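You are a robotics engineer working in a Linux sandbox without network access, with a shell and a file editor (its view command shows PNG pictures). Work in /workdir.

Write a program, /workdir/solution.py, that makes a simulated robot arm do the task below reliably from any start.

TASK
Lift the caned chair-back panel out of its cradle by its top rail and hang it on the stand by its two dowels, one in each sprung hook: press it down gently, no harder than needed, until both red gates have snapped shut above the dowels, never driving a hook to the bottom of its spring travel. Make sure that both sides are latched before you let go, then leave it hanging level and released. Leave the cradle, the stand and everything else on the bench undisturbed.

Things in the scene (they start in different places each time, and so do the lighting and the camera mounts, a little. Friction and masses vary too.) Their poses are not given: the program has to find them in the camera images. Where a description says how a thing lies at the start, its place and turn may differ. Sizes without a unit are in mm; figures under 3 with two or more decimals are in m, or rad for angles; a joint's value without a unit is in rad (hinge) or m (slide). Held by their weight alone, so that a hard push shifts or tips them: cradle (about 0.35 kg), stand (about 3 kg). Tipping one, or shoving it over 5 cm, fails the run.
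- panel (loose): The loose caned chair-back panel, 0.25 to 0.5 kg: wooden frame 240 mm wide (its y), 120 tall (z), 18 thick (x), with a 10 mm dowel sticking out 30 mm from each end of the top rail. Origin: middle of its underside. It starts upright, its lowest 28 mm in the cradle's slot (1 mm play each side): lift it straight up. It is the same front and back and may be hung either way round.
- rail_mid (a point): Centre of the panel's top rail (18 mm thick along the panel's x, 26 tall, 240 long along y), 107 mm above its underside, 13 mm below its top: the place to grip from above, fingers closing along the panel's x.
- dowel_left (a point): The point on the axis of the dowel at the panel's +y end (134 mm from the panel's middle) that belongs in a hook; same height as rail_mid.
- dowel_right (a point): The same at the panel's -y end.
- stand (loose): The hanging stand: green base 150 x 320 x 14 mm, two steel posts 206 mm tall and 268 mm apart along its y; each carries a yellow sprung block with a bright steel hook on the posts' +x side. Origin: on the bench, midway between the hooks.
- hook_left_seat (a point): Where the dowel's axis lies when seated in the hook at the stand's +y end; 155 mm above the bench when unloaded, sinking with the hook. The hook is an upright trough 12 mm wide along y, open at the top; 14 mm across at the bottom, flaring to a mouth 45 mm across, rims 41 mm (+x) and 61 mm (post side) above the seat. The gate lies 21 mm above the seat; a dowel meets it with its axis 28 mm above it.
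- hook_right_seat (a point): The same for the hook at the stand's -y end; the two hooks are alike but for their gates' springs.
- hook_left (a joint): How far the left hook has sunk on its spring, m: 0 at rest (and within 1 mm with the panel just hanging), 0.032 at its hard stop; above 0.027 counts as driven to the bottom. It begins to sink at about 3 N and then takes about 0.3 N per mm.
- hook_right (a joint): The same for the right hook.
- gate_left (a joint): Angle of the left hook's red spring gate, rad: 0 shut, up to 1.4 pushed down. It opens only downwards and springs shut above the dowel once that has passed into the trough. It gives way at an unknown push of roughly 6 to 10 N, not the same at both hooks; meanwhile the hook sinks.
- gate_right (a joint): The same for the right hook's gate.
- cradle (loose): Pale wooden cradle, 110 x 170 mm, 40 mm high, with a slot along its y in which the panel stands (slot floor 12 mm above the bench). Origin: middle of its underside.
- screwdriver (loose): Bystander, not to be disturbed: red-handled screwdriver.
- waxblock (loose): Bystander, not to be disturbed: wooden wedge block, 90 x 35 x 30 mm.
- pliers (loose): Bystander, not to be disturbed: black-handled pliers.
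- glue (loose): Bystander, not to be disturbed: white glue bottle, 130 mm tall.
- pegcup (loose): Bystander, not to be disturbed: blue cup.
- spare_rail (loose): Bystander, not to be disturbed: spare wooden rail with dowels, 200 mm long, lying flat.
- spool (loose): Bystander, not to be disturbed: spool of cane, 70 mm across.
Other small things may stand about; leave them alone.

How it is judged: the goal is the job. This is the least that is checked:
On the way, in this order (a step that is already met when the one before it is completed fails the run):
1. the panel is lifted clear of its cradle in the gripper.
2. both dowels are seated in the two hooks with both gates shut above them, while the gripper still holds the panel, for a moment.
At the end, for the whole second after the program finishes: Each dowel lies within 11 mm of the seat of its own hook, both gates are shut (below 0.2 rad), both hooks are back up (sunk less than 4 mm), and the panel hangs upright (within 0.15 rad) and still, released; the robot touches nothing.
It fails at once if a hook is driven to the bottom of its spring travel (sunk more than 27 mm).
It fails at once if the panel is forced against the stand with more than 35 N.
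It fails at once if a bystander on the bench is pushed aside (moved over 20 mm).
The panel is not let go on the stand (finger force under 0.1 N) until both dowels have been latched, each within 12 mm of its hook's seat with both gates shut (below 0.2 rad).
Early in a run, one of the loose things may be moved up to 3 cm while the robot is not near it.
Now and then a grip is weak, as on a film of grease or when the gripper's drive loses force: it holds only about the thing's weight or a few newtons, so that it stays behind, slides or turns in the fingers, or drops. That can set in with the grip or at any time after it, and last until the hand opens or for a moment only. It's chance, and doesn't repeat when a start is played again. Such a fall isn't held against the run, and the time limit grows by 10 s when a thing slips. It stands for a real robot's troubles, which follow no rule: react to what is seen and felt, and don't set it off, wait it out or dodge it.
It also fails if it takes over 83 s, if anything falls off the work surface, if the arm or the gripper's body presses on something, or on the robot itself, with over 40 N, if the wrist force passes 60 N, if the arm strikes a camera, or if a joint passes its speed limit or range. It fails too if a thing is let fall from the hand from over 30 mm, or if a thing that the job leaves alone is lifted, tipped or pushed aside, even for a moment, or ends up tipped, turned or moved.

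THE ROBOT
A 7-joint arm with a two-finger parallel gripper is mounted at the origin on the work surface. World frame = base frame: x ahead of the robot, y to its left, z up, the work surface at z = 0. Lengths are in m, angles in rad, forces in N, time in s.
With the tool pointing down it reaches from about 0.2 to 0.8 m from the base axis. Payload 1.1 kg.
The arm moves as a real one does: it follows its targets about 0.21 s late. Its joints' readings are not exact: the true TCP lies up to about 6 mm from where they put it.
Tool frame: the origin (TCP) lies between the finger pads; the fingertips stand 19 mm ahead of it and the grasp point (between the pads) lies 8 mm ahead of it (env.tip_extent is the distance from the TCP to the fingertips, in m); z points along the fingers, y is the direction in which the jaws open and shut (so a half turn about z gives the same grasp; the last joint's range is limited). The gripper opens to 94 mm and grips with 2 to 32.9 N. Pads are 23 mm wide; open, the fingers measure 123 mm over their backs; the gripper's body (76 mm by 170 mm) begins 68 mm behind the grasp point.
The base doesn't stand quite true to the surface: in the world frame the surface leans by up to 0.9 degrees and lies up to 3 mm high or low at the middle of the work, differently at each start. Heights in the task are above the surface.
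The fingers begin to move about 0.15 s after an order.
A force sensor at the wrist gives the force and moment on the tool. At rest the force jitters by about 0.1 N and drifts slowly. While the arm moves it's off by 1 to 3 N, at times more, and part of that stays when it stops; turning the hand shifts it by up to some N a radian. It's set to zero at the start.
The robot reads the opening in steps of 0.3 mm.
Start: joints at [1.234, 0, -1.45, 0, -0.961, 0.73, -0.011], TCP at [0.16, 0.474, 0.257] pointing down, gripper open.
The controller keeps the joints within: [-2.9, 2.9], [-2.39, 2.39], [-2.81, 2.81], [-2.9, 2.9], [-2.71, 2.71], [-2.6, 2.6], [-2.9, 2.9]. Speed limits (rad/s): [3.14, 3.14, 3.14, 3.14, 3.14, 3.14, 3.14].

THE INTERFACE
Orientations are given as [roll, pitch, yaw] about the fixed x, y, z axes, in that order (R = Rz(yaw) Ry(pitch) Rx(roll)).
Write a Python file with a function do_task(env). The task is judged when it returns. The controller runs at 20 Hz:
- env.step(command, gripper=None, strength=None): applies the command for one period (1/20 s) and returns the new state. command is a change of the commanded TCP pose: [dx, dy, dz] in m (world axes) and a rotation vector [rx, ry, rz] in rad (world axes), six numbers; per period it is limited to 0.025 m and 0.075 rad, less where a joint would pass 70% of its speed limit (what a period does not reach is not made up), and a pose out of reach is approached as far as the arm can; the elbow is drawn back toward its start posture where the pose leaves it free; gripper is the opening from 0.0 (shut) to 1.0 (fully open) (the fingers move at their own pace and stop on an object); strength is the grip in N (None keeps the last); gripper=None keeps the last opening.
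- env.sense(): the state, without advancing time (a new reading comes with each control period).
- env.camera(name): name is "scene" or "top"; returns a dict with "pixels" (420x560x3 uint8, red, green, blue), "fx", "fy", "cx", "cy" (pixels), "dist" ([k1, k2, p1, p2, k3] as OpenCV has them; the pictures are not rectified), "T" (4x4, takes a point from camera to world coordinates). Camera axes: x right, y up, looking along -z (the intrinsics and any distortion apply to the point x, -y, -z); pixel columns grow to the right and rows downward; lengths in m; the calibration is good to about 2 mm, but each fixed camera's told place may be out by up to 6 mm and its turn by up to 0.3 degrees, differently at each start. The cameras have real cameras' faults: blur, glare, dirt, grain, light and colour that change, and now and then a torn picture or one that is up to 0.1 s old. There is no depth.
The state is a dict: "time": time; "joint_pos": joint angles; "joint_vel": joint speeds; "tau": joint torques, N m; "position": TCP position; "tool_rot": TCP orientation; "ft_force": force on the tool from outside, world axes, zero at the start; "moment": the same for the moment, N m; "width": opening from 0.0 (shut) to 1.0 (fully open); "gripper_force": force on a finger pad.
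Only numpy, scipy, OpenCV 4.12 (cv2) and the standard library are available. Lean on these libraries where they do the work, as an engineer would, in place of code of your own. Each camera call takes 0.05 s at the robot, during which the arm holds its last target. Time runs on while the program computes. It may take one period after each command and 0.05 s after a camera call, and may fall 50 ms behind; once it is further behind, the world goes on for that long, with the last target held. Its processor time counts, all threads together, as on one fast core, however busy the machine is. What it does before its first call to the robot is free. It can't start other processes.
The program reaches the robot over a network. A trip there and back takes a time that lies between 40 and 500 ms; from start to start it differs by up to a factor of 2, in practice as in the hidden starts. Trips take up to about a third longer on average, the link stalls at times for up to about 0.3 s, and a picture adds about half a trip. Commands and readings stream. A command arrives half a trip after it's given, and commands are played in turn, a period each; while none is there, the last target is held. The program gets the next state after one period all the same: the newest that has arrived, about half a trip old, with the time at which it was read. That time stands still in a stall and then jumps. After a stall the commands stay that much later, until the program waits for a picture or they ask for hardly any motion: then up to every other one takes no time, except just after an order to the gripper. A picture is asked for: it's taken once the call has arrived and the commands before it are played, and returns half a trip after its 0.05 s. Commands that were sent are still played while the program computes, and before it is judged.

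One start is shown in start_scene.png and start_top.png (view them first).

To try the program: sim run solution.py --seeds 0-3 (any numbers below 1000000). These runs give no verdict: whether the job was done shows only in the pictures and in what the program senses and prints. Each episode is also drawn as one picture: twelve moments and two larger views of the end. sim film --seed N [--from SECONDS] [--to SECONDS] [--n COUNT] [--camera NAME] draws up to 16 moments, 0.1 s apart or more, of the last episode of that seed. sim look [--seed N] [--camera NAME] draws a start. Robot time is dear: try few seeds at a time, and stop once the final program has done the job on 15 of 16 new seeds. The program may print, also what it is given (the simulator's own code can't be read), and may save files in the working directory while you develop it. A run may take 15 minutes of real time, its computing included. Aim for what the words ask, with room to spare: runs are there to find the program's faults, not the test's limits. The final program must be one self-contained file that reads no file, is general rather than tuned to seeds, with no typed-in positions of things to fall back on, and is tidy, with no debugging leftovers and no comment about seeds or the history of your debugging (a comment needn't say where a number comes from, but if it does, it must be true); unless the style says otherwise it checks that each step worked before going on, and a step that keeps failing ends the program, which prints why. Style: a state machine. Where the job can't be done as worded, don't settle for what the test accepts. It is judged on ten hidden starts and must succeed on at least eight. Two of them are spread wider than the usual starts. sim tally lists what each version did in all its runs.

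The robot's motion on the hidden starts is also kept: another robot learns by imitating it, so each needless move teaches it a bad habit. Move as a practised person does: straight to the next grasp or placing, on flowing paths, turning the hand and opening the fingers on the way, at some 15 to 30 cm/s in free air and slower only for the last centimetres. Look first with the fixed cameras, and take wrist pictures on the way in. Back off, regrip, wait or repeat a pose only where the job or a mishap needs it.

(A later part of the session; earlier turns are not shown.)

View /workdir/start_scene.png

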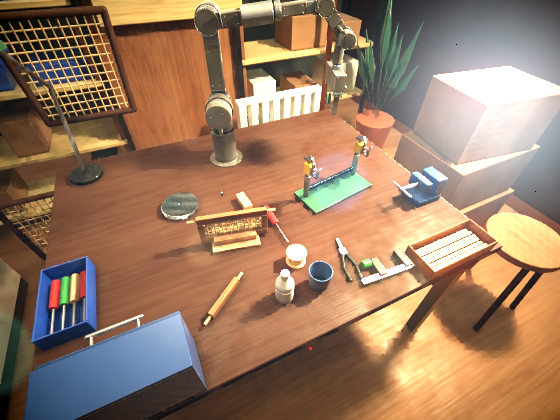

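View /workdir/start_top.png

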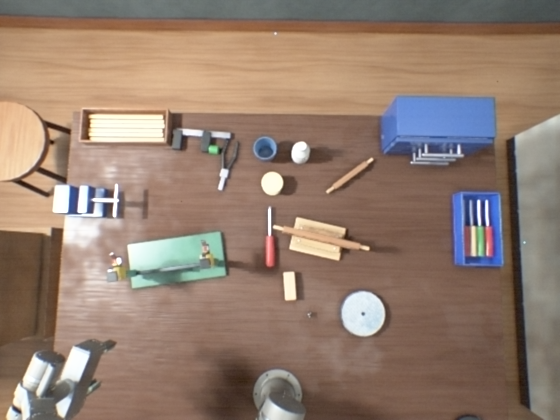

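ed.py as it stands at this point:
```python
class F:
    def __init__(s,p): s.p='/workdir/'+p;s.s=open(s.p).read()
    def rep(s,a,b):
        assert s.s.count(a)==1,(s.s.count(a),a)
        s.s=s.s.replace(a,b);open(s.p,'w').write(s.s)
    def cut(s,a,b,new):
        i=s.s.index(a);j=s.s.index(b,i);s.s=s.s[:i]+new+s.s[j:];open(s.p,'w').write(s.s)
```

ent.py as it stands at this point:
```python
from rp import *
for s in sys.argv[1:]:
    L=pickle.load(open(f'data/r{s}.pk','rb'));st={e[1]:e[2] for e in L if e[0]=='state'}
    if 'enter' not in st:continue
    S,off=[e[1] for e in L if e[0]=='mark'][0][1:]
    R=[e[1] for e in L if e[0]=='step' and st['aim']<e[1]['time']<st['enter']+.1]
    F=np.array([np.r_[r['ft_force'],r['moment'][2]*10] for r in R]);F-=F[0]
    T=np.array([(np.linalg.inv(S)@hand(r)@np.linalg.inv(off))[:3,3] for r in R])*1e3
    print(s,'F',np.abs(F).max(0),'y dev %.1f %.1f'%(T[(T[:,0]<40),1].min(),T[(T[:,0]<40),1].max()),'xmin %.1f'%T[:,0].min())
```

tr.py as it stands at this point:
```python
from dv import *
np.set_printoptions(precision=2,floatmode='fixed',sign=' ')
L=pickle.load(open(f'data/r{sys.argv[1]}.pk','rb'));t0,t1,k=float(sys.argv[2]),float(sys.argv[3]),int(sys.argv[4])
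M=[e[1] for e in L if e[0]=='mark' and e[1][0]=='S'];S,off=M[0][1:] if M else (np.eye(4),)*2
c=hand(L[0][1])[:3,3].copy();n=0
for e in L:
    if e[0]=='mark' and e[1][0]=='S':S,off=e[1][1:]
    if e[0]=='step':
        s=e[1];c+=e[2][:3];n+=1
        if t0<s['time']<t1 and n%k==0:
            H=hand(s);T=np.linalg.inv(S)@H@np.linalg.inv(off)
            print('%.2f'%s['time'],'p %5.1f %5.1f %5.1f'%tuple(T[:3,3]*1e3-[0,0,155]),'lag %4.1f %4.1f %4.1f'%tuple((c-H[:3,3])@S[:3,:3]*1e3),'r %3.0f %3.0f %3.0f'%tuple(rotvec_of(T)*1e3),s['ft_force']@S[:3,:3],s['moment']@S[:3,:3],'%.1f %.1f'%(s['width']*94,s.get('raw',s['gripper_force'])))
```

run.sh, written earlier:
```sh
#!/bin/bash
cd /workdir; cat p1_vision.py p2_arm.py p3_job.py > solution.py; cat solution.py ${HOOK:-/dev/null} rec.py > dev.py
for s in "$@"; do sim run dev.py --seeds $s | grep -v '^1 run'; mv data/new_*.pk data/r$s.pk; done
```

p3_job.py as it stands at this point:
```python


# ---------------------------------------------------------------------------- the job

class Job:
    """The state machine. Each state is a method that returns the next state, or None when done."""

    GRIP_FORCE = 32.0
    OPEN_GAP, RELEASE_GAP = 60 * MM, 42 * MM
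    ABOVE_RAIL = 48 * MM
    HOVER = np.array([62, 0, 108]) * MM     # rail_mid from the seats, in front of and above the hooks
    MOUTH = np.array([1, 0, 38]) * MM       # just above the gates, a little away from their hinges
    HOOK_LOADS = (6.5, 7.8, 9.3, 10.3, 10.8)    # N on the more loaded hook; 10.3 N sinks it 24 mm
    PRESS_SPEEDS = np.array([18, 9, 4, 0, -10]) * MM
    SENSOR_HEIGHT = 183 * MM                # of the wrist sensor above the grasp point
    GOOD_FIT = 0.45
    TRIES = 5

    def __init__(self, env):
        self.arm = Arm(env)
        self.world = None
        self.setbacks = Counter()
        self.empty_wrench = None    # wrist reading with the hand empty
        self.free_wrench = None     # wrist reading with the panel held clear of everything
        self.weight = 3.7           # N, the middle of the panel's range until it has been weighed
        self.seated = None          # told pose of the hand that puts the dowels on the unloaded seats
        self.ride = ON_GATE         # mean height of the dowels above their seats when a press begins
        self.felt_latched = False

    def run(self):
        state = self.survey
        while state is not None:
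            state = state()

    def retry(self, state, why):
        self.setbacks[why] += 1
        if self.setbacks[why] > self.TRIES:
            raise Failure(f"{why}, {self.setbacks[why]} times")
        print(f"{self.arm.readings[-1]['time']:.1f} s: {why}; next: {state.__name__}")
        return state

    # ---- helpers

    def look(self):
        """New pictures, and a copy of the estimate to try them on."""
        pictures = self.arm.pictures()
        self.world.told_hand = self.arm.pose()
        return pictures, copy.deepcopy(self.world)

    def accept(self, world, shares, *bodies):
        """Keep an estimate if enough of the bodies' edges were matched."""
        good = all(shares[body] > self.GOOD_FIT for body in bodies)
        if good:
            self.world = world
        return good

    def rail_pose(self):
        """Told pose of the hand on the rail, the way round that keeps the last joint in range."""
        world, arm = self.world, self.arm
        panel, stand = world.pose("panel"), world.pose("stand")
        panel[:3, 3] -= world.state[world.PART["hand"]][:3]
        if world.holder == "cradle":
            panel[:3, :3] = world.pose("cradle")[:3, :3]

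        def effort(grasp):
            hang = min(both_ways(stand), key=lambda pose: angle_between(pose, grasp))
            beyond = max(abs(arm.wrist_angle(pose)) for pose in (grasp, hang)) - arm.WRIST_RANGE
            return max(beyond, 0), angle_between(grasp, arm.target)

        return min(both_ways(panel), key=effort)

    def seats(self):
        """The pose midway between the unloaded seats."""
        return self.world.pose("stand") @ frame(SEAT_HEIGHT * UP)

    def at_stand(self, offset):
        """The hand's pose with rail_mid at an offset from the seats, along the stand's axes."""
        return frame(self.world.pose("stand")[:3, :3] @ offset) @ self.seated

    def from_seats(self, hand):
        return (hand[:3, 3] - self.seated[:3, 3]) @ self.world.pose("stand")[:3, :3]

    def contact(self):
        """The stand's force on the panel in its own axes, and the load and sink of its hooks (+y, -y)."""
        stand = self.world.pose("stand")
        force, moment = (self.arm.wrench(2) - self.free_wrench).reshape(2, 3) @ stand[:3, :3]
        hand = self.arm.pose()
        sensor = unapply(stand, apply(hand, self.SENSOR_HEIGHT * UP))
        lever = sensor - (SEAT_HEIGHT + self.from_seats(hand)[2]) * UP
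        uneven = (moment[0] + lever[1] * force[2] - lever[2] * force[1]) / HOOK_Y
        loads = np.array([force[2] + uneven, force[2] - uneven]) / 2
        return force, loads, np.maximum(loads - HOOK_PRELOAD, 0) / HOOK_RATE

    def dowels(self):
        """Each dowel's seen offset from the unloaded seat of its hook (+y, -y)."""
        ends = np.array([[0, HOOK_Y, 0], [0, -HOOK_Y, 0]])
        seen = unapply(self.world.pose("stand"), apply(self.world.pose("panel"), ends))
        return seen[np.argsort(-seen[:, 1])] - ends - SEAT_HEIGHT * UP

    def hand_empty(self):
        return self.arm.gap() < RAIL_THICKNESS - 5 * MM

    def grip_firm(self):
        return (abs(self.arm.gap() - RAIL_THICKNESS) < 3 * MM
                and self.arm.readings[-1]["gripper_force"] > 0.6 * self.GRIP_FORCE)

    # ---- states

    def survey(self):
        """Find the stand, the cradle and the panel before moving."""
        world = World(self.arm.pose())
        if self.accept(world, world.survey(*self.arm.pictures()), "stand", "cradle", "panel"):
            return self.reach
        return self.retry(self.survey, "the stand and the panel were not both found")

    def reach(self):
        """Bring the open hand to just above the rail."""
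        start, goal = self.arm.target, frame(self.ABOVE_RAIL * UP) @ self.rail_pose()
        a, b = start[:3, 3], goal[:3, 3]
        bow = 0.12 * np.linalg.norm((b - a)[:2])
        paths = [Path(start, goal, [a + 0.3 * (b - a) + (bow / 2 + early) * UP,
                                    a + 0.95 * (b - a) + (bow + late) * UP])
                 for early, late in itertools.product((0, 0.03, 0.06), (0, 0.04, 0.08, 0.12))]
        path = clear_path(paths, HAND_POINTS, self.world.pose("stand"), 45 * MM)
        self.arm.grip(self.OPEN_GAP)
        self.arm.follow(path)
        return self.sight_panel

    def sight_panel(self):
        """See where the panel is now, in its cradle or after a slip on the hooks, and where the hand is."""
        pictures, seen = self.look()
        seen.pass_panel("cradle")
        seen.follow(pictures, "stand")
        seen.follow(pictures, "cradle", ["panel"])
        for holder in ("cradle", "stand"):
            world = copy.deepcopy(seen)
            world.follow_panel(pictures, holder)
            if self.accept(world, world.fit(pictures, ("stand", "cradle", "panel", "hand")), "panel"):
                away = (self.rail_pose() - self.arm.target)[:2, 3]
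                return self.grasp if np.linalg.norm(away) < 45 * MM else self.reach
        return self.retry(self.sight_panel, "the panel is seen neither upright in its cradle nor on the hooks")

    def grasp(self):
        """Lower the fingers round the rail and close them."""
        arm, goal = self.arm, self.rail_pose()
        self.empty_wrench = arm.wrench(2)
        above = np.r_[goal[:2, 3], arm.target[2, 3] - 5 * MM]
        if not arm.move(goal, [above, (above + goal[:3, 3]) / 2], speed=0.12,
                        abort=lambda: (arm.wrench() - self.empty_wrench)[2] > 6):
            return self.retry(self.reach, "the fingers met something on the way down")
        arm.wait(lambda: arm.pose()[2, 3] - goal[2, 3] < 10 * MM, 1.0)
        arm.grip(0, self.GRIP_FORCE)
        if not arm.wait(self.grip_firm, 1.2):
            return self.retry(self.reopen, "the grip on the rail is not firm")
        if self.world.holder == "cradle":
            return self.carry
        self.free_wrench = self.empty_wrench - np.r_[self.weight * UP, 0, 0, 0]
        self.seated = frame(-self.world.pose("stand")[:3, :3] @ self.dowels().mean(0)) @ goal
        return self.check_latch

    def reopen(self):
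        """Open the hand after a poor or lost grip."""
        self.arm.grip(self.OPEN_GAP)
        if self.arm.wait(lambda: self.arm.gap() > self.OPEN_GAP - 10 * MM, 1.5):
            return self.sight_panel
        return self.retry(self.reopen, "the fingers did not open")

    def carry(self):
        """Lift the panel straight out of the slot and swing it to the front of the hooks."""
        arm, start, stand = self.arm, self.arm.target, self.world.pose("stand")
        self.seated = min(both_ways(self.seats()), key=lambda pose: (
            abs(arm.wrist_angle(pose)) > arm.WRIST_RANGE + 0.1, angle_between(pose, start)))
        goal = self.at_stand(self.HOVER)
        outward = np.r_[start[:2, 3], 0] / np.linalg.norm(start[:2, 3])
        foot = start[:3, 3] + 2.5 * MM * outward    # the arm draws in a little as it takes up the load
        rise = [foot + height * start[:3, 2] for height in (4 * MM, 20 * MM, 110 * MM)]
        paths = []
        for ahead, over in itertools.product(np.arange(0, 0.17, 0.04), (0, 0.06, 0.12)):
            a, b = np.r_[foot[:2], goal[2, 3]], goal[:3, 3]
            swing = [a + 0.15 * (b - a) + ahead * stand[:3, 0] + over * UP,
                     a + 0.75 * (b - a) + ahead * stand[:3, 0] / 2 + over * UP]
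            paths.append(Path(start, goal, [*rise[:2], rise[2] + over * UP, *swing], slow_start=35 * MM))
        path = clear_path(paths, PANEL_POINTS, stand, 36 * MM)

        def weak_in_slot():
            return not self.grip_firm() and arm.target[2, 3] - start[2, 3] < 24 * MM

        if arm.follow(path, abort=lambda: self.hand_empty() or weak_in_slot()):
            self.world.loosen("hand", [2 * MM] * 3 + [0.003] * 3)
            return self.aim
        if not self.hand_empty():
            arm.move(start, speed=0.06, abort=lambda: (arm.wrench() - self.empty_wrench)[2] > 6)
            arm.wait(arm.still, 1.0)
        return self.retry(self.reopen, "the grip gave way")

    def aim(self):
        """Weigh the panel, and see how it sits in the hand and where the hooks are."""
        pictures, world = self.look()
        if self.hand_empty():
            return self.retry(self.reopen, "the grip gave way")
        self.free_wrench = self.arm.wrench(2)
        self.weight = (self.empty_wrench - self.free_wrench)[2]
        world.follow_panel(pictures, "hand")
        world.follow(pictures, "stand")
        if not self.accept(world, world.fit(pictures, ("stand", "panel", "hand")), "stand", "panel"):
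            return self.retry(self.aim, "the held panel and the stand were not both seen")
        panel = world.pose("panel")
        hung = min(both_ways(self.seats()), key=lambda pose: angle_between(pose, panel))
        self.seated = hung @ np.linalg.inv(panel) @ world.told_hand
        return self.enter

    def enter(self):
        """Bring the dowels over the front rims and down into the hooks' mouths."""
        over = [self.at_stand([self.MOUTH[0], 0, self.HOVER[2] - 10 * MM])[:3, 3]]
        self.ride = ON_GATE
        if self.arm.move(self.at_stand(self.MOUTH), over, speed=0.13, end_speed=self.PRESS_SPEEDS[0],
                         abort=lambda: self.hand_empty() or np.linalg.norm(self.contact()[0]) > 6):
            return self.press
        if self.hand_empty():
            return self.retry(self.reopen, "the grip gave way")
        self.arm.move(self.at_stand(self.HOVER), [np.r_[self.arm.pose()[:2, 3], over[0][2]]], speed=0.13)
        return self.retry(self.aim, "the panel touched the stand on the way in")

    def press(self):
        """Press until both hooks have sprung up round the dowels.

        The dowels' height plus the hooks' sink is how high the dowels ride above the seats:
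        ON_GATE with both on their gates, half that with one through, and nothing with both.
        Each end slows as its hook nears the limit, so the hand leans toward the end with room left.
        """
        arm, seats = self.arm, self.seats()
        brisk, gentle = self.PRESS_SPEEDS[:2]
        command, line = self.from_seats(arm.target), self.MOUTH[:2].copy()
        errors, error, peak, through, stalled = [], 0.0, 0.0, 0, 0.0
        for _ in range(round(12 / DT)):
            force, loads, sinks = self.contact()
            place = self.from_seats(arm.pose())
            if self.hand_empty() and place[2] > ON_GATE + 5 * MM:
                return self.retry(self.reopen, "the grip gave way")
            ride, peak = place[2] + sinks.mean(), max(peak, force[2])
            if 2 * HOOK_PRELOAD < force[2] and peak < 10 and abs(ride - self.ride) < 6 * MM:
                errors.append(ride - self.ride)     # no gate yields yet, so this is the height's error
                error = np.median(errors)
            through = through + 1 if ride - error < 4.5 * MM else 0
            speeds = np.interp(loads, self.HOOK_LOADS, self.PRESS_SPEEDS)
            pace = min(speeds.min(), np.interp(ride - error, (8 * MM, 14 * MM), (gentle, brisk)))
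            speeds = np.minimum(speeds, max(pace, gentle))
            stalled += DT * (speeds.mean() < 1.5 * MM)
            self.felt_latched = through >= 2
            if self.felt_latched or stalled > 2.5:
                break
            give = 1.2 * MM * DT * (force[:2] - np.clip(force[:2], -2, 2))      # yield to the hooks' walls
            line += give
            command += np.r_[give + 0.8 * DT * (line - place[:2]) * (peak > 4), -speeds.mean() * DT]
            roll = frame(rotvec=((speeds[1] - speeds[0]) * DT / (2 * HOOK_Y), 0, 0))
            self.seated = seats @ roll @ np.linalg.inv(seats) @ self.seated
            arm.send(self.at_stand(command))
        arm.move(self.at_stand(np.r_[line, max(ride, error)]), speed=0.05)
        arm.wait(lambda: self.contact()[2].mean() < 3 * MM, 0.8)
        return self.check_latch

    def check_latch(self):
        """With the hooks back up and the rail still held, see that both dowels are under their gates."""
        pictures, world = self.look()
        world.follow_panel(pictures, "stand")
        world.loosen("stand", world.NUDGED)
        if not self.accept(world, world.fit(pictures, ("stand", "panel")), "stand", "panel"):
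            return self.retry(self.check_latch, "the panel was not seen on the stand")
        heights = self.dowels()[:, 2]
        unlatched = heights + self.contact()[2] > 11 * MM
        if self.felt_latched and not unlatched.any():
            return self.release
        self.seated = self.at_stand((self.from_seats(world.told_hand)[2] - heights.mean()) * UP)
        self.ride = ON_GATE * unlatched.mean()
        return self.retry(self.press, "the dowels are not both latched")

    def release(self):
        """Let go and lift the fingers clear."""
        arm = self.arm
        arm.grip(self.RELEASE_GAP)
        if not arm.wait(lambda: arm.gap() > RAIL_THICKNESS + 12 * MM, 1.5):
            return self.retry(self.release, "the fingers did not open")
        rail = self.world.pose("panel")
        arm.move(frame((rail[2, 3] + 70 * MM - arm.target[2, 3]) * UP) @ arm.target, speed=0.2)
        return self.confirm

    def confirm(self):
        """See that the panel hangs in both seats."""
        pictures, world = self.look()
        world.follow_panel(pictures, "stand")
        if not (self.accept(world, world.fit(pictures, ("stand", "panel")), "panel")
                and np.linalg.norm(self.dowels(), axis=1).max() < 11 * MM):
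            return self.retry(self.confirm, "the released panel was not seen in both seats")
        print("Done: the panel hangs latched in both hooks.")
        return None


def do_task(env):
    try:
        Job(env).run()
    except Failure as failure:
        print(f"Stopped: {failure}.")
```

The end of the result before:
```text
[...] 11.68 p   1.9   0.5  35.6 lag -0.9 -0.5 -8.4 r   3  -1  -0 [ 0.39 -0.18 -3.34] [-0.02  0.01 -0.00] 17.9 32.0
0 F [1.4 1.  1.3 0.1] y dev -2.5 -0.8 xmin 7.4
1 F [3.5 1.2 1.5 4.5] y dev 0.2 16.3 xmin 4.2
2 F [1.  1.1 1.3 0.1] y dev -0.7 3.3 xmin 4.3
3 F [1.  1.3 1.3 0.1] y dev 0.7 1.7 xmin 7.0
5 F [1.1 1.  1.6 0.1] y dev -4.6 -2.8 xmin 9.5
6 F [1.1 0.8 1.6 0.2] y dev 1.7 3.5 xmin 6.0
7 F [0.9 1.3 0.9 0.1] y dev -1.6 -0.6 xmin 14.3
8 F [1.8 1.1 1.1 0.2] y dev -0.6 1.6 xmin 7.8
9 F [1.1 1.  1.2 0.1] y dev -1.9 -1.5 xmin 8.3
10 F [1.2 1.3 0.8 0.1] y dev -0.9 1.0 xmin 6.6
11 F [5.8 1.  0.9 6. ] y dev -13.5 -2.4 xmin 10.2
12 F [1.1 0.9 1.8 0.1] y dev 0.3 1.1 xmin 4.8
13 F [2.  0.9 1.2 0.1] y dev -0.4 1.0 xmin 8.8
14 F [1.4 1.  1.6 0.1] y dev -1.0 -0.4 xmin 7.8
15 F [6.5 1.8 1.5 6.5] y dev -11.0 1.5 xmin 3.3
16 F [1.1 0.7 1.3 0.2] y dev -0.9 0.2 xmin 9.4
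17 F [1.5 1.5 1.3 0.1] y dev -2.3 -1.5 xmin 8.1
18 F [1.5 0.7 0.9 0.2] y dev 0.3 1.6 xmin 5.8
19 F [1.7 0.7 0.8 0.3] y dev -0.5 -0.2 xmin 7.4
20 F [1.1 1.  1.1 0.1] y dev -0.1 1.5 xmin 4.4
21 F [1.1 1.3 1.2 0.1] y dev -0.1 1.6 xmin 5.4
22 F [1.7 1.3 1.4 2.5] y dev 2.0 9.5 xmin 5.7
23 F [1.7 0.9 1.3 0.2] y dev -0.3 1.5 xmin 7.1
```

```bash
cd /workdir; python3 - <<'E'
from ed import F
j=F('p3_job.py')
j.rep("[62, 0, 108]","[70, 0, 108]")
j.rep("PANEL_POINTS, stand, 36 * MM","PANEL_POINTS, stand, 43 * MM")
j.cut("        over = [self.at_stand([self.MOUTH[0]","    def press",'''        arm, hover = self.arm, self.at_stand(self.HOVER)
        if abs(self.from_seats(arm.target)[1]) > 5 * MM or angle_between(hover, arm.target) > 0.05:
            arm.move(hover)     # the frame passes between the hooks only when lined up with them
        over = [self.at_stand([x, 0, self.HOVER[2] - drop])[:3, 3]
                for x, drop in ((self.HOVER[0] - 18 * MM, 2 * MM), (self.MOUTH[0], 10 * MM))]
        self.ride = ON_GATE
        if arm.move(self.at_stand(self.MOUTH), over, speed=0.14, end_speed=self.PRESS_SPEEDS[0],
                    abort=lambda: self.hand_empty() or np.linalg.norm(self.contact()[0]) > 5):
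            return self.press
        if self.hand_empty():
            return self.retry(self.reopen, "the grip gave way")
        arm.move(hover, [np.r_[arm.pose()[:2, 3], hover[2, 3]]], speed=0.14)
        return self.retry(self.aim, "the panel touched the stand on the way in")

''')
j.rep("""        if abs(self.from_seats(arm.target)[1]) > 5 * MM or angle_between(hover, arm.target) > 0.05:
            arm.move(hover)     # the frame passes between the hooks only when lined up with them
        over = [self.at_stand([x, 0, self.HOVER[2] - drop])[:3, 3]
                for x, drop in ((self.HOVER[0] - 18 * MM, 2 * MM), (self.MOUTH[0], 10 * MM))]
""","""        ahead, aside, _ = self.from_seats(arm.target)
        if abs(aside) > 5 * MM or angle_between(hover, arm.target) > 0.05:
            arm.move(self.at_stand([ahead, 0, self.HOVER[2]]))      # line the frame up with the gap first
        over = [self.at_stand([x, 0, self.HOVER[2] - drop])[:3, 3]
                for x, drop in ((0.75 * ahead, 2 * MM), (self.MOUTH[0], 10 * MM))]
""")
j.rep("if self.hand_empty() and place[2] > ON_GATE + 5 * MM:","if arm.gap() < 2 * MM:      # fingers that have slid down on to the cane stay wider than this")
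j.rep("above = np.r_[goal[:2, 3], arm.target[2, 3] - 5 * MM]","above = goal[:3, 3] + 0.9 * (arm.target[2, 3] - goal[2, 3]) * UP")
E
cat > h_drop.py <<'E'

_T={}
def tamper(job,st,g,s):
    if st=='enter' and not _T and job.from_seats(job.arm.pose())[2]<.075:_T[1]=1;return .26,s
    if _T.get(1):
        _T[1]+=1
        if _T[1]==5:return 0.,32.
    return g,s
E
bash run.sh 11 15 1 | grep -v 'drawn\|printed\|survey'; python3 ent.py 11 15 1; HOOK=h_press.py bash run.sh 16 | grep -v 'drawn\|printed\|survey'; python3 tr.py 16 15.5 23 2 | cut -c1-125
```

```text
seed 11: ran (19.79 s, 0.64 s of it while the program computed)
  peaks (forces smoothed over 0.04 s; joint_speed as a share of its limit): {'wrist_N': 9.27, 'joint_speed': 0.26}
     3.6 sight_panel st 0.77 cr 0.80 pa 0.72 ha 0.86 moved [ 0.7 -0.2  0.5  0.3  0.2 -1.5] panel [-0.1  0.6 -0.  -0.3 10.8 -1.4] hand [-1.9 -2.5  0.1]
     10.0 aim st 0.81 pa 0.86 ha 0.89 moved [-8.2 24.8 -1.3  0.4 -0.2 -0.7] panel [-0.   1.3 -2.1  9.1  7.2 -0.3] hand [-2.8 -0.3 -0.4] W 3.2
     15.4 press  minz -6.8 F [-2.1 -1.4]..[ 1.8  1.9 12.6] loads [6.4 7.1]
     16.1 check_latch st 0.70 pa 0.93 dowels [2.2 1.7 0.9 1.7 1.7 2.7] loads [ 3.6 -0. ]
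    Done: the panel hangs latched in both hooks.
     18.3 confirm st 0.78 pa 0.98 dowels [1.2 1.2 1.3 1.1 1.2 1.5] loads [1.7 1.2]
seed 15: ran (17.73 s, 0.67 s of it while the program computed)
  peaks (forces smoothed over 0.04 s; joint_speed as a share of its limit): {'wrist_N': 9.07, 'joint_speed': 0.28}
     3.6 sight_panel st 0.74 cr 0.83 pa 0.87 ha 0.96 moved [ 0.3 -0.1  0.2  0.6  0.  -1.3] panel [-0.2  1.1  0.   0.   7.8 -0.9] hand [-1.8 -1.5  0.7]
     9.1 aim st 0.75 pa 0.81 ha 0.93 moved [19.  15.3 -1.2  0.2 -0.2 -0.5] panel [-0.   2.  -1.8  8.7  8.4  0.7] hand [-1.9 -1.3  1. ] W 3.6
     14.0 press  minz -5.5 F [-1.7 -1.6]..[ 5.   2.8 12.5] loads [6.4 7.4]
     14.5 check_latch st 0.71 pa 0.93 dowels [ 0.5  0.8 -1.   0.4  0.8  2. ] loads [ 3.1 -0. ]
    Done: the panel hangs latched in both hooks.
     16.3 confirm st 0.69 pa 0.89 dowels [ 0.7  0.6 -0.4  0.6  0.6  1.7] loads [1.8 1.6]
seed 1: ran (18.31 s, 0.68 s of it while the program computed)
  peaks (forces smoothed over 0.04 s; joint_speed as a share of its limit): {'wrist_N': 7.77, 'joint_speed': 0.42}
     3.2 sight_panel st 0.82 cr 0.76 pa 0.74 ha 0.88 moved [ 0.2 -0.1 -0.2  0.8  0.4 -0.6] panel [-0.1 -0.6  0.   0.2 -5.1 -0.1] hand [-0.9 -1.2 -0.2]
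     9.3 aim st 0.78 pa 0.88 ha 0.85 moved [ 23.4 -10.8   3.1   0.4  -0.2  -0.6] panel [-0.   1.2 -1.1  5.3 -3.3  0.8] hand [-1.9 -0.1 -1.7] W 4.4
     14.3 press  minz -6.8 F [-2.7 -1.4]..[ 3.2  1.7 12.5] loads [6.3 6.7]
     14.9 check_latch st 0.79 pa 0.94 dowels [-0.1  0.6 -1.   0.3  0.7  3.1] loads [ 3.2 -0.1]
    Done: the panel hangs latched in both hooks.
     16.9 confirm st 0.79 pa 0.96 dowels [-0.3  0.6 -0.3  0.   0.6  1.7] loads [2.4 2. ]
11 F [1.5 1.1 1.1 0.2] y dev 3.3 4.0 xmin 6.5
15 F [1.4 1.5 1.  0.2] y dev 3.3 4.8 xmin 3.6
1 F [1.6 1.6 1.1 0.2] y dev -1.8 -1.1 xmin 4.5
seed 16: ran (24.57 s, 0.72 s of it while the program computed)
  peaks (forces smoothed over 0.04 s; joint_speed as a share of its limit): {'wrist_N': 14.09, 'joint_speed': 0.32}
     3.8 sight_panel st 0.71 cr 0.79 pa 0.88 ha 0.88 moved [ -6.6 -17.4  -2.5   0.5   0.8  -0. ] panel [ 0.3  0.9  0.  -0.2  8.7 -0.3] hand [-0.5 -1.8 -1. ]
     8.6 aim st 0.60 pa 0.86 ha 0.86 moved [ 0.4 -0.2  0.2  0.3 -0.1 -0.1] panel [-0.   0.9 -0.5  9.7 -1.2 -0. ] hand [-3.3 -1.  -2.7] W 2.8
     12.5 press  minz 0.5 F [-2.3 -1. ]..[1.1 1.9 8.7] loads [4.6 4.1]
    13.0 s: the dowels are not both latched; next: press
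     13.0 check_latch st 0.64 pa 0.86 dowels [ 1.2  1.1 27.8  0.9  1.1 29.6] loads [1.5 1.4]
     15.3 press  minz 0.4 F [-3.  -0.7]..[0.7 0.7 7.1] loads [3.7 3.4]
    15.7 s: the dowels are not both latched; next: press
     15.7 check_latch st 0.70 pa 0.85 dowels [ 1.7  1.1 26.3  0.9  1.1 26. ] loads [3.6 3. ]
     20.4 press  minz -17.4 F [-1.6 -1.9]..[ 3.2  2.2 16.4] loads [10.2  6.9]
     20.9 check_latch st 0.67 pa 0.82 dowels [ 1.4  1.2  1.   0.3  1.2 -0.5] loads [ 0.2 -0. ]
    Done: the panel hangs latched in both hooks.
     23.1 confirm st 0.64 pa 0.80 dowels [ 1.8  1.4 -1.1  0.9  1.4 -2.6] loads [1.2 1.2]
15.85 p   0.7   0.9  26.1 lag  0.1 -1.1 -0.3 r   4   1   0 [-0.19 -1.02  3.88] [-0.16  0.03 -0.00] 4.0 2.0
15.96 p   0.7   0.9  26.4 lag  0.2 -1.2 -2.3 r   4   1   0 [-0.44 -0.86  3.41] [-0.08  0.08 -0.00] 4.0 2.0
16.06 p   0.8   0.8  26.8 lag  0.1 -1.2 -4.5 r   4   1   0 [-0.46  0.33  3.55] [ 0.06  0.07 -0.00] 4.0 2.0
16.17 p   0.8   0.8  26.8 lag  0.1 -1.3 -6.3 r   4   1   0 [-0.39  0.38  3.52] [ 0.05  0.07 -0.01] 4.0 2.0
16.27 p   1.0   0.6  26.0 lag -0.0 -1.2 -7.3 r   4   1   0 [-0.80  1.01  4.24] [ 0.23  0.09 -0.01] 4.0 2.0
16.37 p   1.3   0.3  24.8 lag -0.3 -0.9 -7.9 r   3   0   0 [-0.95  2.16  5.00] [ 0.38  0.17 -0.02] 4.0 2.0
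16.47 p   1.5  -0.9  23.9 lag -0.6  0.4 -8.8 r   1  -1  -1 [-0.72  2.34  5.36] [ 0.42  0.15 -0.02] 4.0 2.0
16.57 p   1.7  -1.7  23.1 lag -1.0  1.4 -9.8 r  -0  -2  -1 [-1.41  2.07  5.66] [ 0.40  0.22  0.01] 4.0 2.0
16.66 p   1.9  -2.2  22.0 lag -1.3  2.1 -10.5 r  -1  -3  -1 [-1.18  1.98  6.32] [ 0.39  0.21 -0.01] 4.4 2.0
16.76 p   2.0  -2.4  20.4 lag -1.5  2.4 -10.7 r  -2  -4  -1 [-1.21  1.69  7.16] [ 0.37  0.19 -0.02] 4.4 2.0
16.87 p   2.2  -2.6  18.8 lag -1.9  2.9 -10.9 r  -3  -4  -1 [-0.83  1.25  7.79] [ 0.32  0.14 -0.05] 4.4 2.0
16.95 p   2.4  -2.8  17.5 lag -2.2  3.4 -11.5 r  -4  -5  -1 [-0.72  1.17  7.70] [ 0.29  0.08 -0.06] 4.4 2.0
17.06 p   2.5  -2.9  15.9 lag -2.5  3.8 -11.6 r  -5  -6  -1 [-0.08  1.03  8.17] [ 0.23  0.06 -0.06] 4.4 2.0
17.16 p   2.6  -3.1  14.3 lag -2.8  4.3 -11.8 r  -6  -7  -1 [-0.07  0.53  8.48] [ 0.14  0.07 -0.05] 4.4 2.0
17.26 p   2.6  -3.1  12.7 lag -3.0  4.6 -12.1 r  -7  -7  -1 [-0.50 -0.04  9.03] [ 0.09  0.08 -0.04] 4.0 2.0
17.37 p   2.6  -3.1  11.0 lag -3.2  5.0 -12.2 r  -7  -8  -1 [-0.03 -0.23  9.53] [ 0.02  0.08 -0.05] 4.0 2.0
17.46 p   2.6  -3.1   9.5 lag -3.4  5.3 -12.4 r  -8  -9  -1 [ 0.18 -0.60  8.14] [-0.12  0.05 -0.04] 4.0 2.0
17.56 p   2.1  -2.3   6.5 lag -2.9  4.6 -11.3 r  -6  -7  -1 [ 1.20  0.40  7.36] [ 0.13 -0.10 -0.08] 4.0 2.0
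17.66 p   1.8  -2.0   4.5 lag -2.8  4.6 -10.8 r  -6  -7  -1 [ 0.86 -0.80  7.27] [-0.04 -0.06 -0.05] 4.0 2.0
17.77 p   1.8  -2.0   3.0 lag -2.9  4.8 -10.8 r  -7  -8  -1 [ 0.86 -0.82  8.51] [-0.04 -0.05 -0.06] 4.0 2.0
17.87 p   1.8  -2.0   1.6 lag -3.0  5.1 -10.9 r  -8  -8  -1 [ 0.85 -1.08  8.88] [-0.02 -0.09 -0.06] 4.0 2.0
17.97 p   1.8  -2.0   0.3 lag -3.2  5.3 -11.0 r  -8  -9  -1 [ 0.96 -1.45  9.67] [-0.02 -0.11 -0.06] 4.0 2.0
18.06 p   1.8  -2.0  -0.8 lag -3.3  5.5 -11.3 r  -9  -9  -1 [ 0.85 -1.04 10.38] [ 0.01 -0.12 -0.07] 4.0 2.0
18.16 p   1.9  -2.0  -2.1 lag -3.4  5.7 -11.4 r  -9 -10  -1 [ 1.17 -1.62 10.86] [ 0.02 -0.12 -0.07] 4.0 2.0
18.26 p   1.9  -2.0  -3.3 lag -3.6  6.0 -11.2 r -10 -10  -1 [ 1.46 -1.84 10.98] [ 0.02 -0.14 -0.08] 4.0 2.0
18.36 p   1.9  -2.0  -4.4 lag -3.7  6.2 -10.9 r -10 -11  -1 [ 1.68 -1.46 12.03] [ 0.06 -0.18 -0.07] 4.0 2.0
18.46 p   1.9  -2.0  -5.4 lag -3.8  6.4 -10.7 r -11 -11  -1 [ 1.71 -1.23 12.38] [ 0.07 -0.21 -0.09] 4.0 2.0
18.57 p   1.9  -2.0  -6.4 lag -4.0  6.7 -10.5 r -11 -11  -1 [ 2.21 -1.64 12.93] [ 0.07 -0.22 -0.10] 4.0 2.0
18.66 p   1.8  -1.9  -7.0 lag -4.1  7.0 -10.6 r -12 -12  -1 [ 2.32 -1.38 13.44] [ 0.09 -0.25 -0.09] 4.0 2.0
18.75 p   1.8  -1.9  -7.7 lag -4.2  7.2 -10.6 r -12 -12  -1 [ 2.25 -1.38 13.24] [ 0.11 -0.30 -0.11] 4.0 2.0
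18.86 p   1.8  -1.8  -8.3 lag -4.2  7.4 -10.6 r -11 -11  -1 [ 2.71 -1.15 13.58] [ 0.14 -0.37 -0.13] 4.0 2.0
18.96 p   1.6  -1.6  -9.0 lag -4.1  7.5 -10.5 r -10 -11  -1 [ 3.12 -0.89 13.57] [ 0.20 -0.40 -0.12] 4.0 2.0
19.07 p   1.5  -1.3  -9.7 lag -3.9  7.5 -10.4 r  -9 -10  -1 [  3.23   0.44  13.33] [ 0.34 -0.41 -0.09] 4.0 2.0
19.16 p   1.6  -0.9 -10.4 lag -4.0  7.3 -10.4 r  -8 -10  -1 [ 2.84 -0.57 13.39] [ 0.29 -0.36 -0.05] 4.0 2.0
19.26 p   1.8  -0.7 -11.2 lag -4.1  7.2 -10.2 r  -6 -10   0 [ 1.93 -1.31 13.38] [ 0.28 -0.23 -0.02] 4.0 2.0
19.35 p   1.8  -0.5 -11.9 lag -4.1  7.3 -10.0 r  -5 -10   1 [ 1.54 -1.47 13.89] [ 0.24 -0.16  0.00] 4.0 2.0
19.45 p   1.7  -0.4 -12.7 lag -4.2  7.3 -9.7 r  -3 -10   0 [ 2.69 -0.98 13.68] [ 0.35 -0.28 -0.02] 4.0 2.0
19.57 p   1.6  -0.1 -13.8 lag -4.1  7.2 -9.1 r  -0 -11  -0 [ 3.13 -1.07 12.76] [ 0.45 -0.28 -0.03] 4.0 2.0
19.67 p   1.2   0.5 -15.4 lag -3.6  6.4 -7.1 r   4  -9   0 [ 0.12  0.91  3.09] [ 0.43 -0.01  0.03] 4.0 2.0
19.75 p   1.1   1.3 -16.3 lag -2.7  4.3 -1.8 r   8  -8   1 [  0.71   2.37  12.02] [ 0.72 -0.05  0.04] 4.0 2.0
19.87 p   1.0   1.4 -17.2 lag -2.0  2.9  3.9 r  11  -9   0 [  2.62   0.06  12.29] [ 0.42 -0.29 -0.03] 4.0 2.0
19.96 p   0.7   1.6 -17.4 lag -1.0  1.4  8.9 r  13  -8  -0 [ 3.19 -1.28 11.81] [ 0.21 -0.41 -0.05] 4.0 2.0
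20.07 p   0.5   1.8 -15.5 lag -0.0 -0.1 11.8 r  16  -6   0 [ 2.70  0.50  8.77] [ 0.43 -0.28 -0.03] 4.0 2.0
20.16 p   0.5   1.8 -12.5 lag  0.7 -1.3 13.1 r  19  -4   0 [ 1.86  1.96  7.37] [ 0.53 -0.21 -0.01] 4.0 2.0
20.27 p   0.4   1.5  -8.7 lag  0.9 -1.4  9.7 r  22  -1   0 [ 1.06  2.31  4.88] [ 0.55 -0.06  0.02] 4.0 2.0
20.36 p   0.5   0.9  -5.2 lag  1.0 -0.8  6.3 r  24  -0   0 [ 0.52  0.40  2.21] [ 0.40 -0.00  0.03] 4.0 2.0
20.46 p   0.6   0.3  -2.1 lag  0.9 -0.3  3.1 r  25   1  -0 [ 0.54  0.80  0.53] [ 0.34 -0.00  0.01] 4.0 2.0
21.02 p   1.3   0.2   0.7 lag  0.2 -0.3  0.3 r  28   1  -1 [ 0.18 -0.08 -2.51] [-0.03 -0.02  0.00] 4.0 2.0
21.12 p   1.3   0.2   0.8 lag  0.2 -0.3  0.3 r  28   1  -1 [ 0.21  0.00 -2.63] [-0.04 -0.01  0.00] 4.0 2.0
21.23 p   1.3   0.2   0.9 lag  0.2 -0.3  0.2 r  28   1  -1 [ 0.05  0.30 -0.48] [-0.01 -0.00 -0.00] 4.4 0.0
21.32 p   1.6  -0.1   1.4 lag -0.1  0.1 -0.3 r  27   1  -1 [ 0.15 -0.18  0.30] [-0.03 -0.02  0.01] 16.5 0.0
21.42 p   1.6  -0.2   1.5 lag -0.1  0.1 -0.4 r  27   0  -1 [ 0.03 -0.16  0.03] [-0.03 -0.02 -0.00] 34.0 0.0
21.53 p   1.6  -0.2   1.5 lag -0.1  0.1  2.3 r  27   0  -1 [ 0.24  0.08  0.01] [-0.03 -0.03 -0.00] 41.5 0.0
21.63 p   1.8  -0.1   1.5 lag -0.4 -0.0 10.6 r  28  -0  -1 [ 0.67  0.11  0.03] [-0.03 -0.02 -0.00] 41.8 0.0
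21.73 p   1.8   0.2   1.6 lag -0.4 -0.3 24.3 r  29   0  -1 [ 0.46 -0.20  0.23] [-0.03 -0.03 -0.01] 42.1 0.0
21.83 p   1.4   0.7   4.3 lag  0.0 -0.9 40.4 r  31   2  -1 [ 0.39  0.88 -0.36] [-0.02 -0.01 -0.01] 42.1 0.0
21.93 p   1.3   0.7  12.0 lag  0.0 -0.9 52.6 r  31   2  -1 [ 0.61  0.46 -0.18] [-0.03 -0.03 -0.01] 42.1 0.0
22.03 p   1.5   0.5  27.6 lag -0.3 -0.6 57.1 r  30   1  -0 [ 0.54 -0.16 -0.49] [-0.02 -0.02 -0.01] 42.1 0.0
22.12 p   1.7   0.2  44.4 lag -0.6 -0.2 57.6 r  28  -0  -0 [ 0.35  0.54 -0.01] [-0.03 -0.01 -0.00] 42.1 0.0
22.22 p   1.8  -0.0  62.5 lag -0.9  0.1 51.4 r  27  -1   0 [ 1.30 -0.34  1.54] [-0.02 -0.02 -0.01] 42.1 0.0
22.32 p   1.8  -0.1  83.5 lag -0.9  0.2 36.8 r  26  -2   0 [-0.15  0.83  1.19] [-0.02 -0.02  0.00] 42.1 0.0
22.43 p   1.8  -0.2 101.3 lag -0.9  0.3 20.3 r  26  -2   1 [-0.86  0.23  0.53] [-0.03 -0.01  0.01] 42.1 0.0
22.52 p   1.7  -0.1 111.9 lag -0.8  0.2  9.6 r  26  -2   1 [ 0.09 -0.32  0.60] [-0.03 -0.03 -0.02] 42.1 0.0
22.62 p   1.5   0.1 118.5 lag -0.6  0.0  3.0 r  26  -2   1 [ 0.19  0.21 -0.18] [-0.02 -0.02 -0.01] 42.1 0.0
22.73 p   1.3   0.3 120.8 lag -0.4 -0.3  0.7 r  28  -1   0 [ 0.20  0.26  0.47] [-0.03 -0.02 -0.01] 42.1 0.0
```

```bash
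cd /workdir; python3 tr.py 15 9.0 11.2 1 | cut -c1-70; sed -i 's/(6.5, 7.8, 9.3, 10.3, 10.8)    # N on the more loaded hook; 10.3 N sinks it 24 mm/(6.5, 7.5, 8.8, 10.2, 10.7)    # N on one hook; 10.2 N sinks it 24 mm/' p3_job.py; HOOK=h_drop.py bash run.sh 10 | grep -v 'printed\|survey'
```

```text
9.22 p  46.7  -9.8 107.8 lag -0.4 -0.1 -0.8 r  13   8   2 [-0.27  0.07
9.28 p  46.7  -9.8 107.8 lag -0.4  2.0 -0.6 r  13   8   2 [-0.12  0.08
9.32 p  46.7  -9.9 107.8 lag -0.4  5.4 -0.2 r  13   8   2 [-0.19  0.06
9.37 p  46.7  -9.9 107.8 lag -0.4  8.2  0.0 r  13   8   2 [-0.16  0.27
9.43 p  46.7  -9.9 107.8 lag -0.4  9.7  0.2 r  13   8   2 [-0.13  0.21
9.48 p  46.7  -9.9 107.8 lag -0.4  9.9  0.2 r  13   8   2 [-0.25  0.10
9.53 p  46.9 -10.0 107.8 lag -1.3 10.0  0.1 r  13   7   0 [-0.43  0.41
9.58 p  47.0 -10.0 107.8 lag -3.4 10.0 -0.3 r   9   3  -4 [-0.70 -1.05
9.62 p  46.7  -8.9 107.9 lag -6.5  8.9 -1.0 r   7   1  -5 [-1.09  0.11
9.68 p  46.7  -6.7 108.4 lag -11.2  6.7 -2.4 r   5  -2  -6 [-0.73  0.2
9.72 p  46.8  -5.1 108.7 lag -17.3  5.1 -4.0 r   4  -3  -5 [-0.21  0.1
9.78 p  46.3  -3.4 108.8 lag -23.7  3.4 -5.7 r   4  -4  -4 [-0.07 -0.4
9.82 p  45.2  -2.1 108.6 lag -29.3  2.1 -7.3 r   4  -4  -3 [ 0.60 -0.0
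9.88 p  43.4  -0.6 108.0 lag -32.8  0.6 -11.3 r   4  -4  -3 [ 0.58  0.
9.93 p  40.6   1.7 107.0 lag -33.3 -1.7 -16.4 r   4  -3   2 [ 0.36  0.
9.97 p  37.6   3.3 106.1 lag -32.4 -3.3 -22.2 r   4  -3   6 [ 1.31  1.
10.03 p  32.6   4.2 104.9 lag -28.9 -4.2 -27.8 r   4  -3   7 [ 1.23  0
10.07 p  26.8   4.2 103.2 lag -24.2 -4.2 -33.0 r   3  -3   7 [ 0.82 -0
10.12 p  21.5   3.8 100.5 lag -19.5 -3.9 -37.3 r   2  -3   7 [-1.45 -0
10.18 p  16.4   3.6  95.8 lag -15.0 -3.6 -39.6 r   1  -3   6 [-1.25 -0
10.23 p  13.1   3.5  90.6 lag -11.9 -3.5 -40.8 r   1  -3   6 [-1.33 -0
10.28 p  10.3   3.7  84.5 lag -9.3 -3.7 -39.7 r   2  -3   6 [-1.49 -0.
10.32 p   8.3   4.1  78.9 lag -7.3 -4.1 -37.9 r   3  -1   6 [-1.01  0.
10.38 p   5.8   4.7  70.8 lag -4.8 -4.7 -32.1 r   5   1   6 [-0.84  0.
10.43 p   4.3   4.8  63.9 lag -3.3 -4.8 -25.9 r   6   2   5 [-0.36  0.
10.47 p   3.6   4.4  58.8 lag -2.6 -4.4 -21.7 r   5   2   5 [-0.27  0.
10.53 p   3.0   3.5  53.0 lag -2.0 -3.5 -16.8 r   4  -0   4 [-0.83  0.
10.58 p   2.6   2.9  49.2 lag -1.6 -2.9 -13.9 r   3  -2   3 [-0.22  0.
10.63 p   2.2   2.3  46.5 lag -1.2 -2.3 -12.1 r   1  -2   2 [-0.31  0.
10.68 p   1.9   1.6  44.7 lag -0.9 -1.6 -11.2 r  -0  -3   2 [-0.28  0.
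10.72 p   1.8   1.1  43.6 lag -0.8 -1.1 -11.0 r  -1  -4   1 [-0.13  0.
10.78 p   1.9   0.7  42.2 lag -0.9 -0.7 -10.5 r  -2  -4   1 [-0.15  0.
10.82 p   1.9   0.5  40.6 lag -0.9 -0.5 -9.8 r  -2  -4   1 [-0.09  0.0
10.88 p   1.8   0.4  38.9 lag -0.8 -0.4 -9.0 r  -1  -3   0 [ 0.06 -0.0
10.92 p   1.6   0.4  37.6 lag -0.6 -0.4 -8.6 r  -0  -2   0 [ 0.03  0.1
10.94 p   1.6   0.4  36.8 lag -0.6 -0.4 -8.7 r   0  -2   0 [-0.38  0.1
10.94 p   1.6   0.4  36.8 lag -0.6 -0.4 -9.6 r   0  -2   0 [-0.38  0.1
10.94 p   1.6   0.4  36.8 lag -0.6 -0.4 -10.5 r   0  -2   0 [-0.38  0.
11.13 p   1.4   0.4  32.0 lag -0.4 -0.4 -6.6 r   1  -1  -0 [-0.27  0.1
11.18 p   1.3   0.4  31.1 lag -0.3 -0.4 -6.6 r   2  -0  -0 [-0.30  0.1
seed 10: ran (25.43 s, 0.77 s of it while the program computed)
  peaks (forces smoothed over 0.04 s; joint_speed as a share of its limit): {'wrist_N': 18.77, 'joint_speed': 0.29}
     5.7 sight_panel st 0.81 cr 0.79 pa 0.86 ha 0.74 moved [  6.9 -20.4  -2.7   0.4  -0.1  -0.7] panel [ 0.3 -1.  -0.  -0.3  8.1  0.1] hand [-1.1  0.5  0.8]
     11.2 aim st 0.82 pa 0.72 ha 0.86 moved [ 0.2  0.2  0.   0.3 -0.1 -0.3] panel [ -0.   -0.7   1.  -13.3   4.2   1.7] hand [-2.6 -1.3 -0.8] W 2.5
     20.5 press  minz -16.3 F [-4.2 -4.1]..[ 2.6  4.9 21.1] loads [10.6 10.6]
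    21.2 s: the dowels are not both latched; next: press
     21.2 check_latch st 0.79 pa 0.80 dowels [-0.8  1.6 -2.   0.3  1.6 -0.5] loads [3.  0.6]
     21.5 press  minz -1.2 F [-0.4  0.5]..[-0.4  0.7  3.6] loads [3.  0.6]
     21.9 check_latch st 0.83 pa 0.84 dowels [-0.5  0.3 -0.8 -0.1  0.3  1.3] loads [ 2.4 -0.2]
    Done: the panel hangs latched in both hooks.
     24.0 confirm st 0.84 pa 0.89 dowels [-0.1 -0.1 -1.1  0.5 -0.1  1.7] loads [1.1 1.3]
seed 10 drawn, picture: /workdir/pics/film_59_10.png
```

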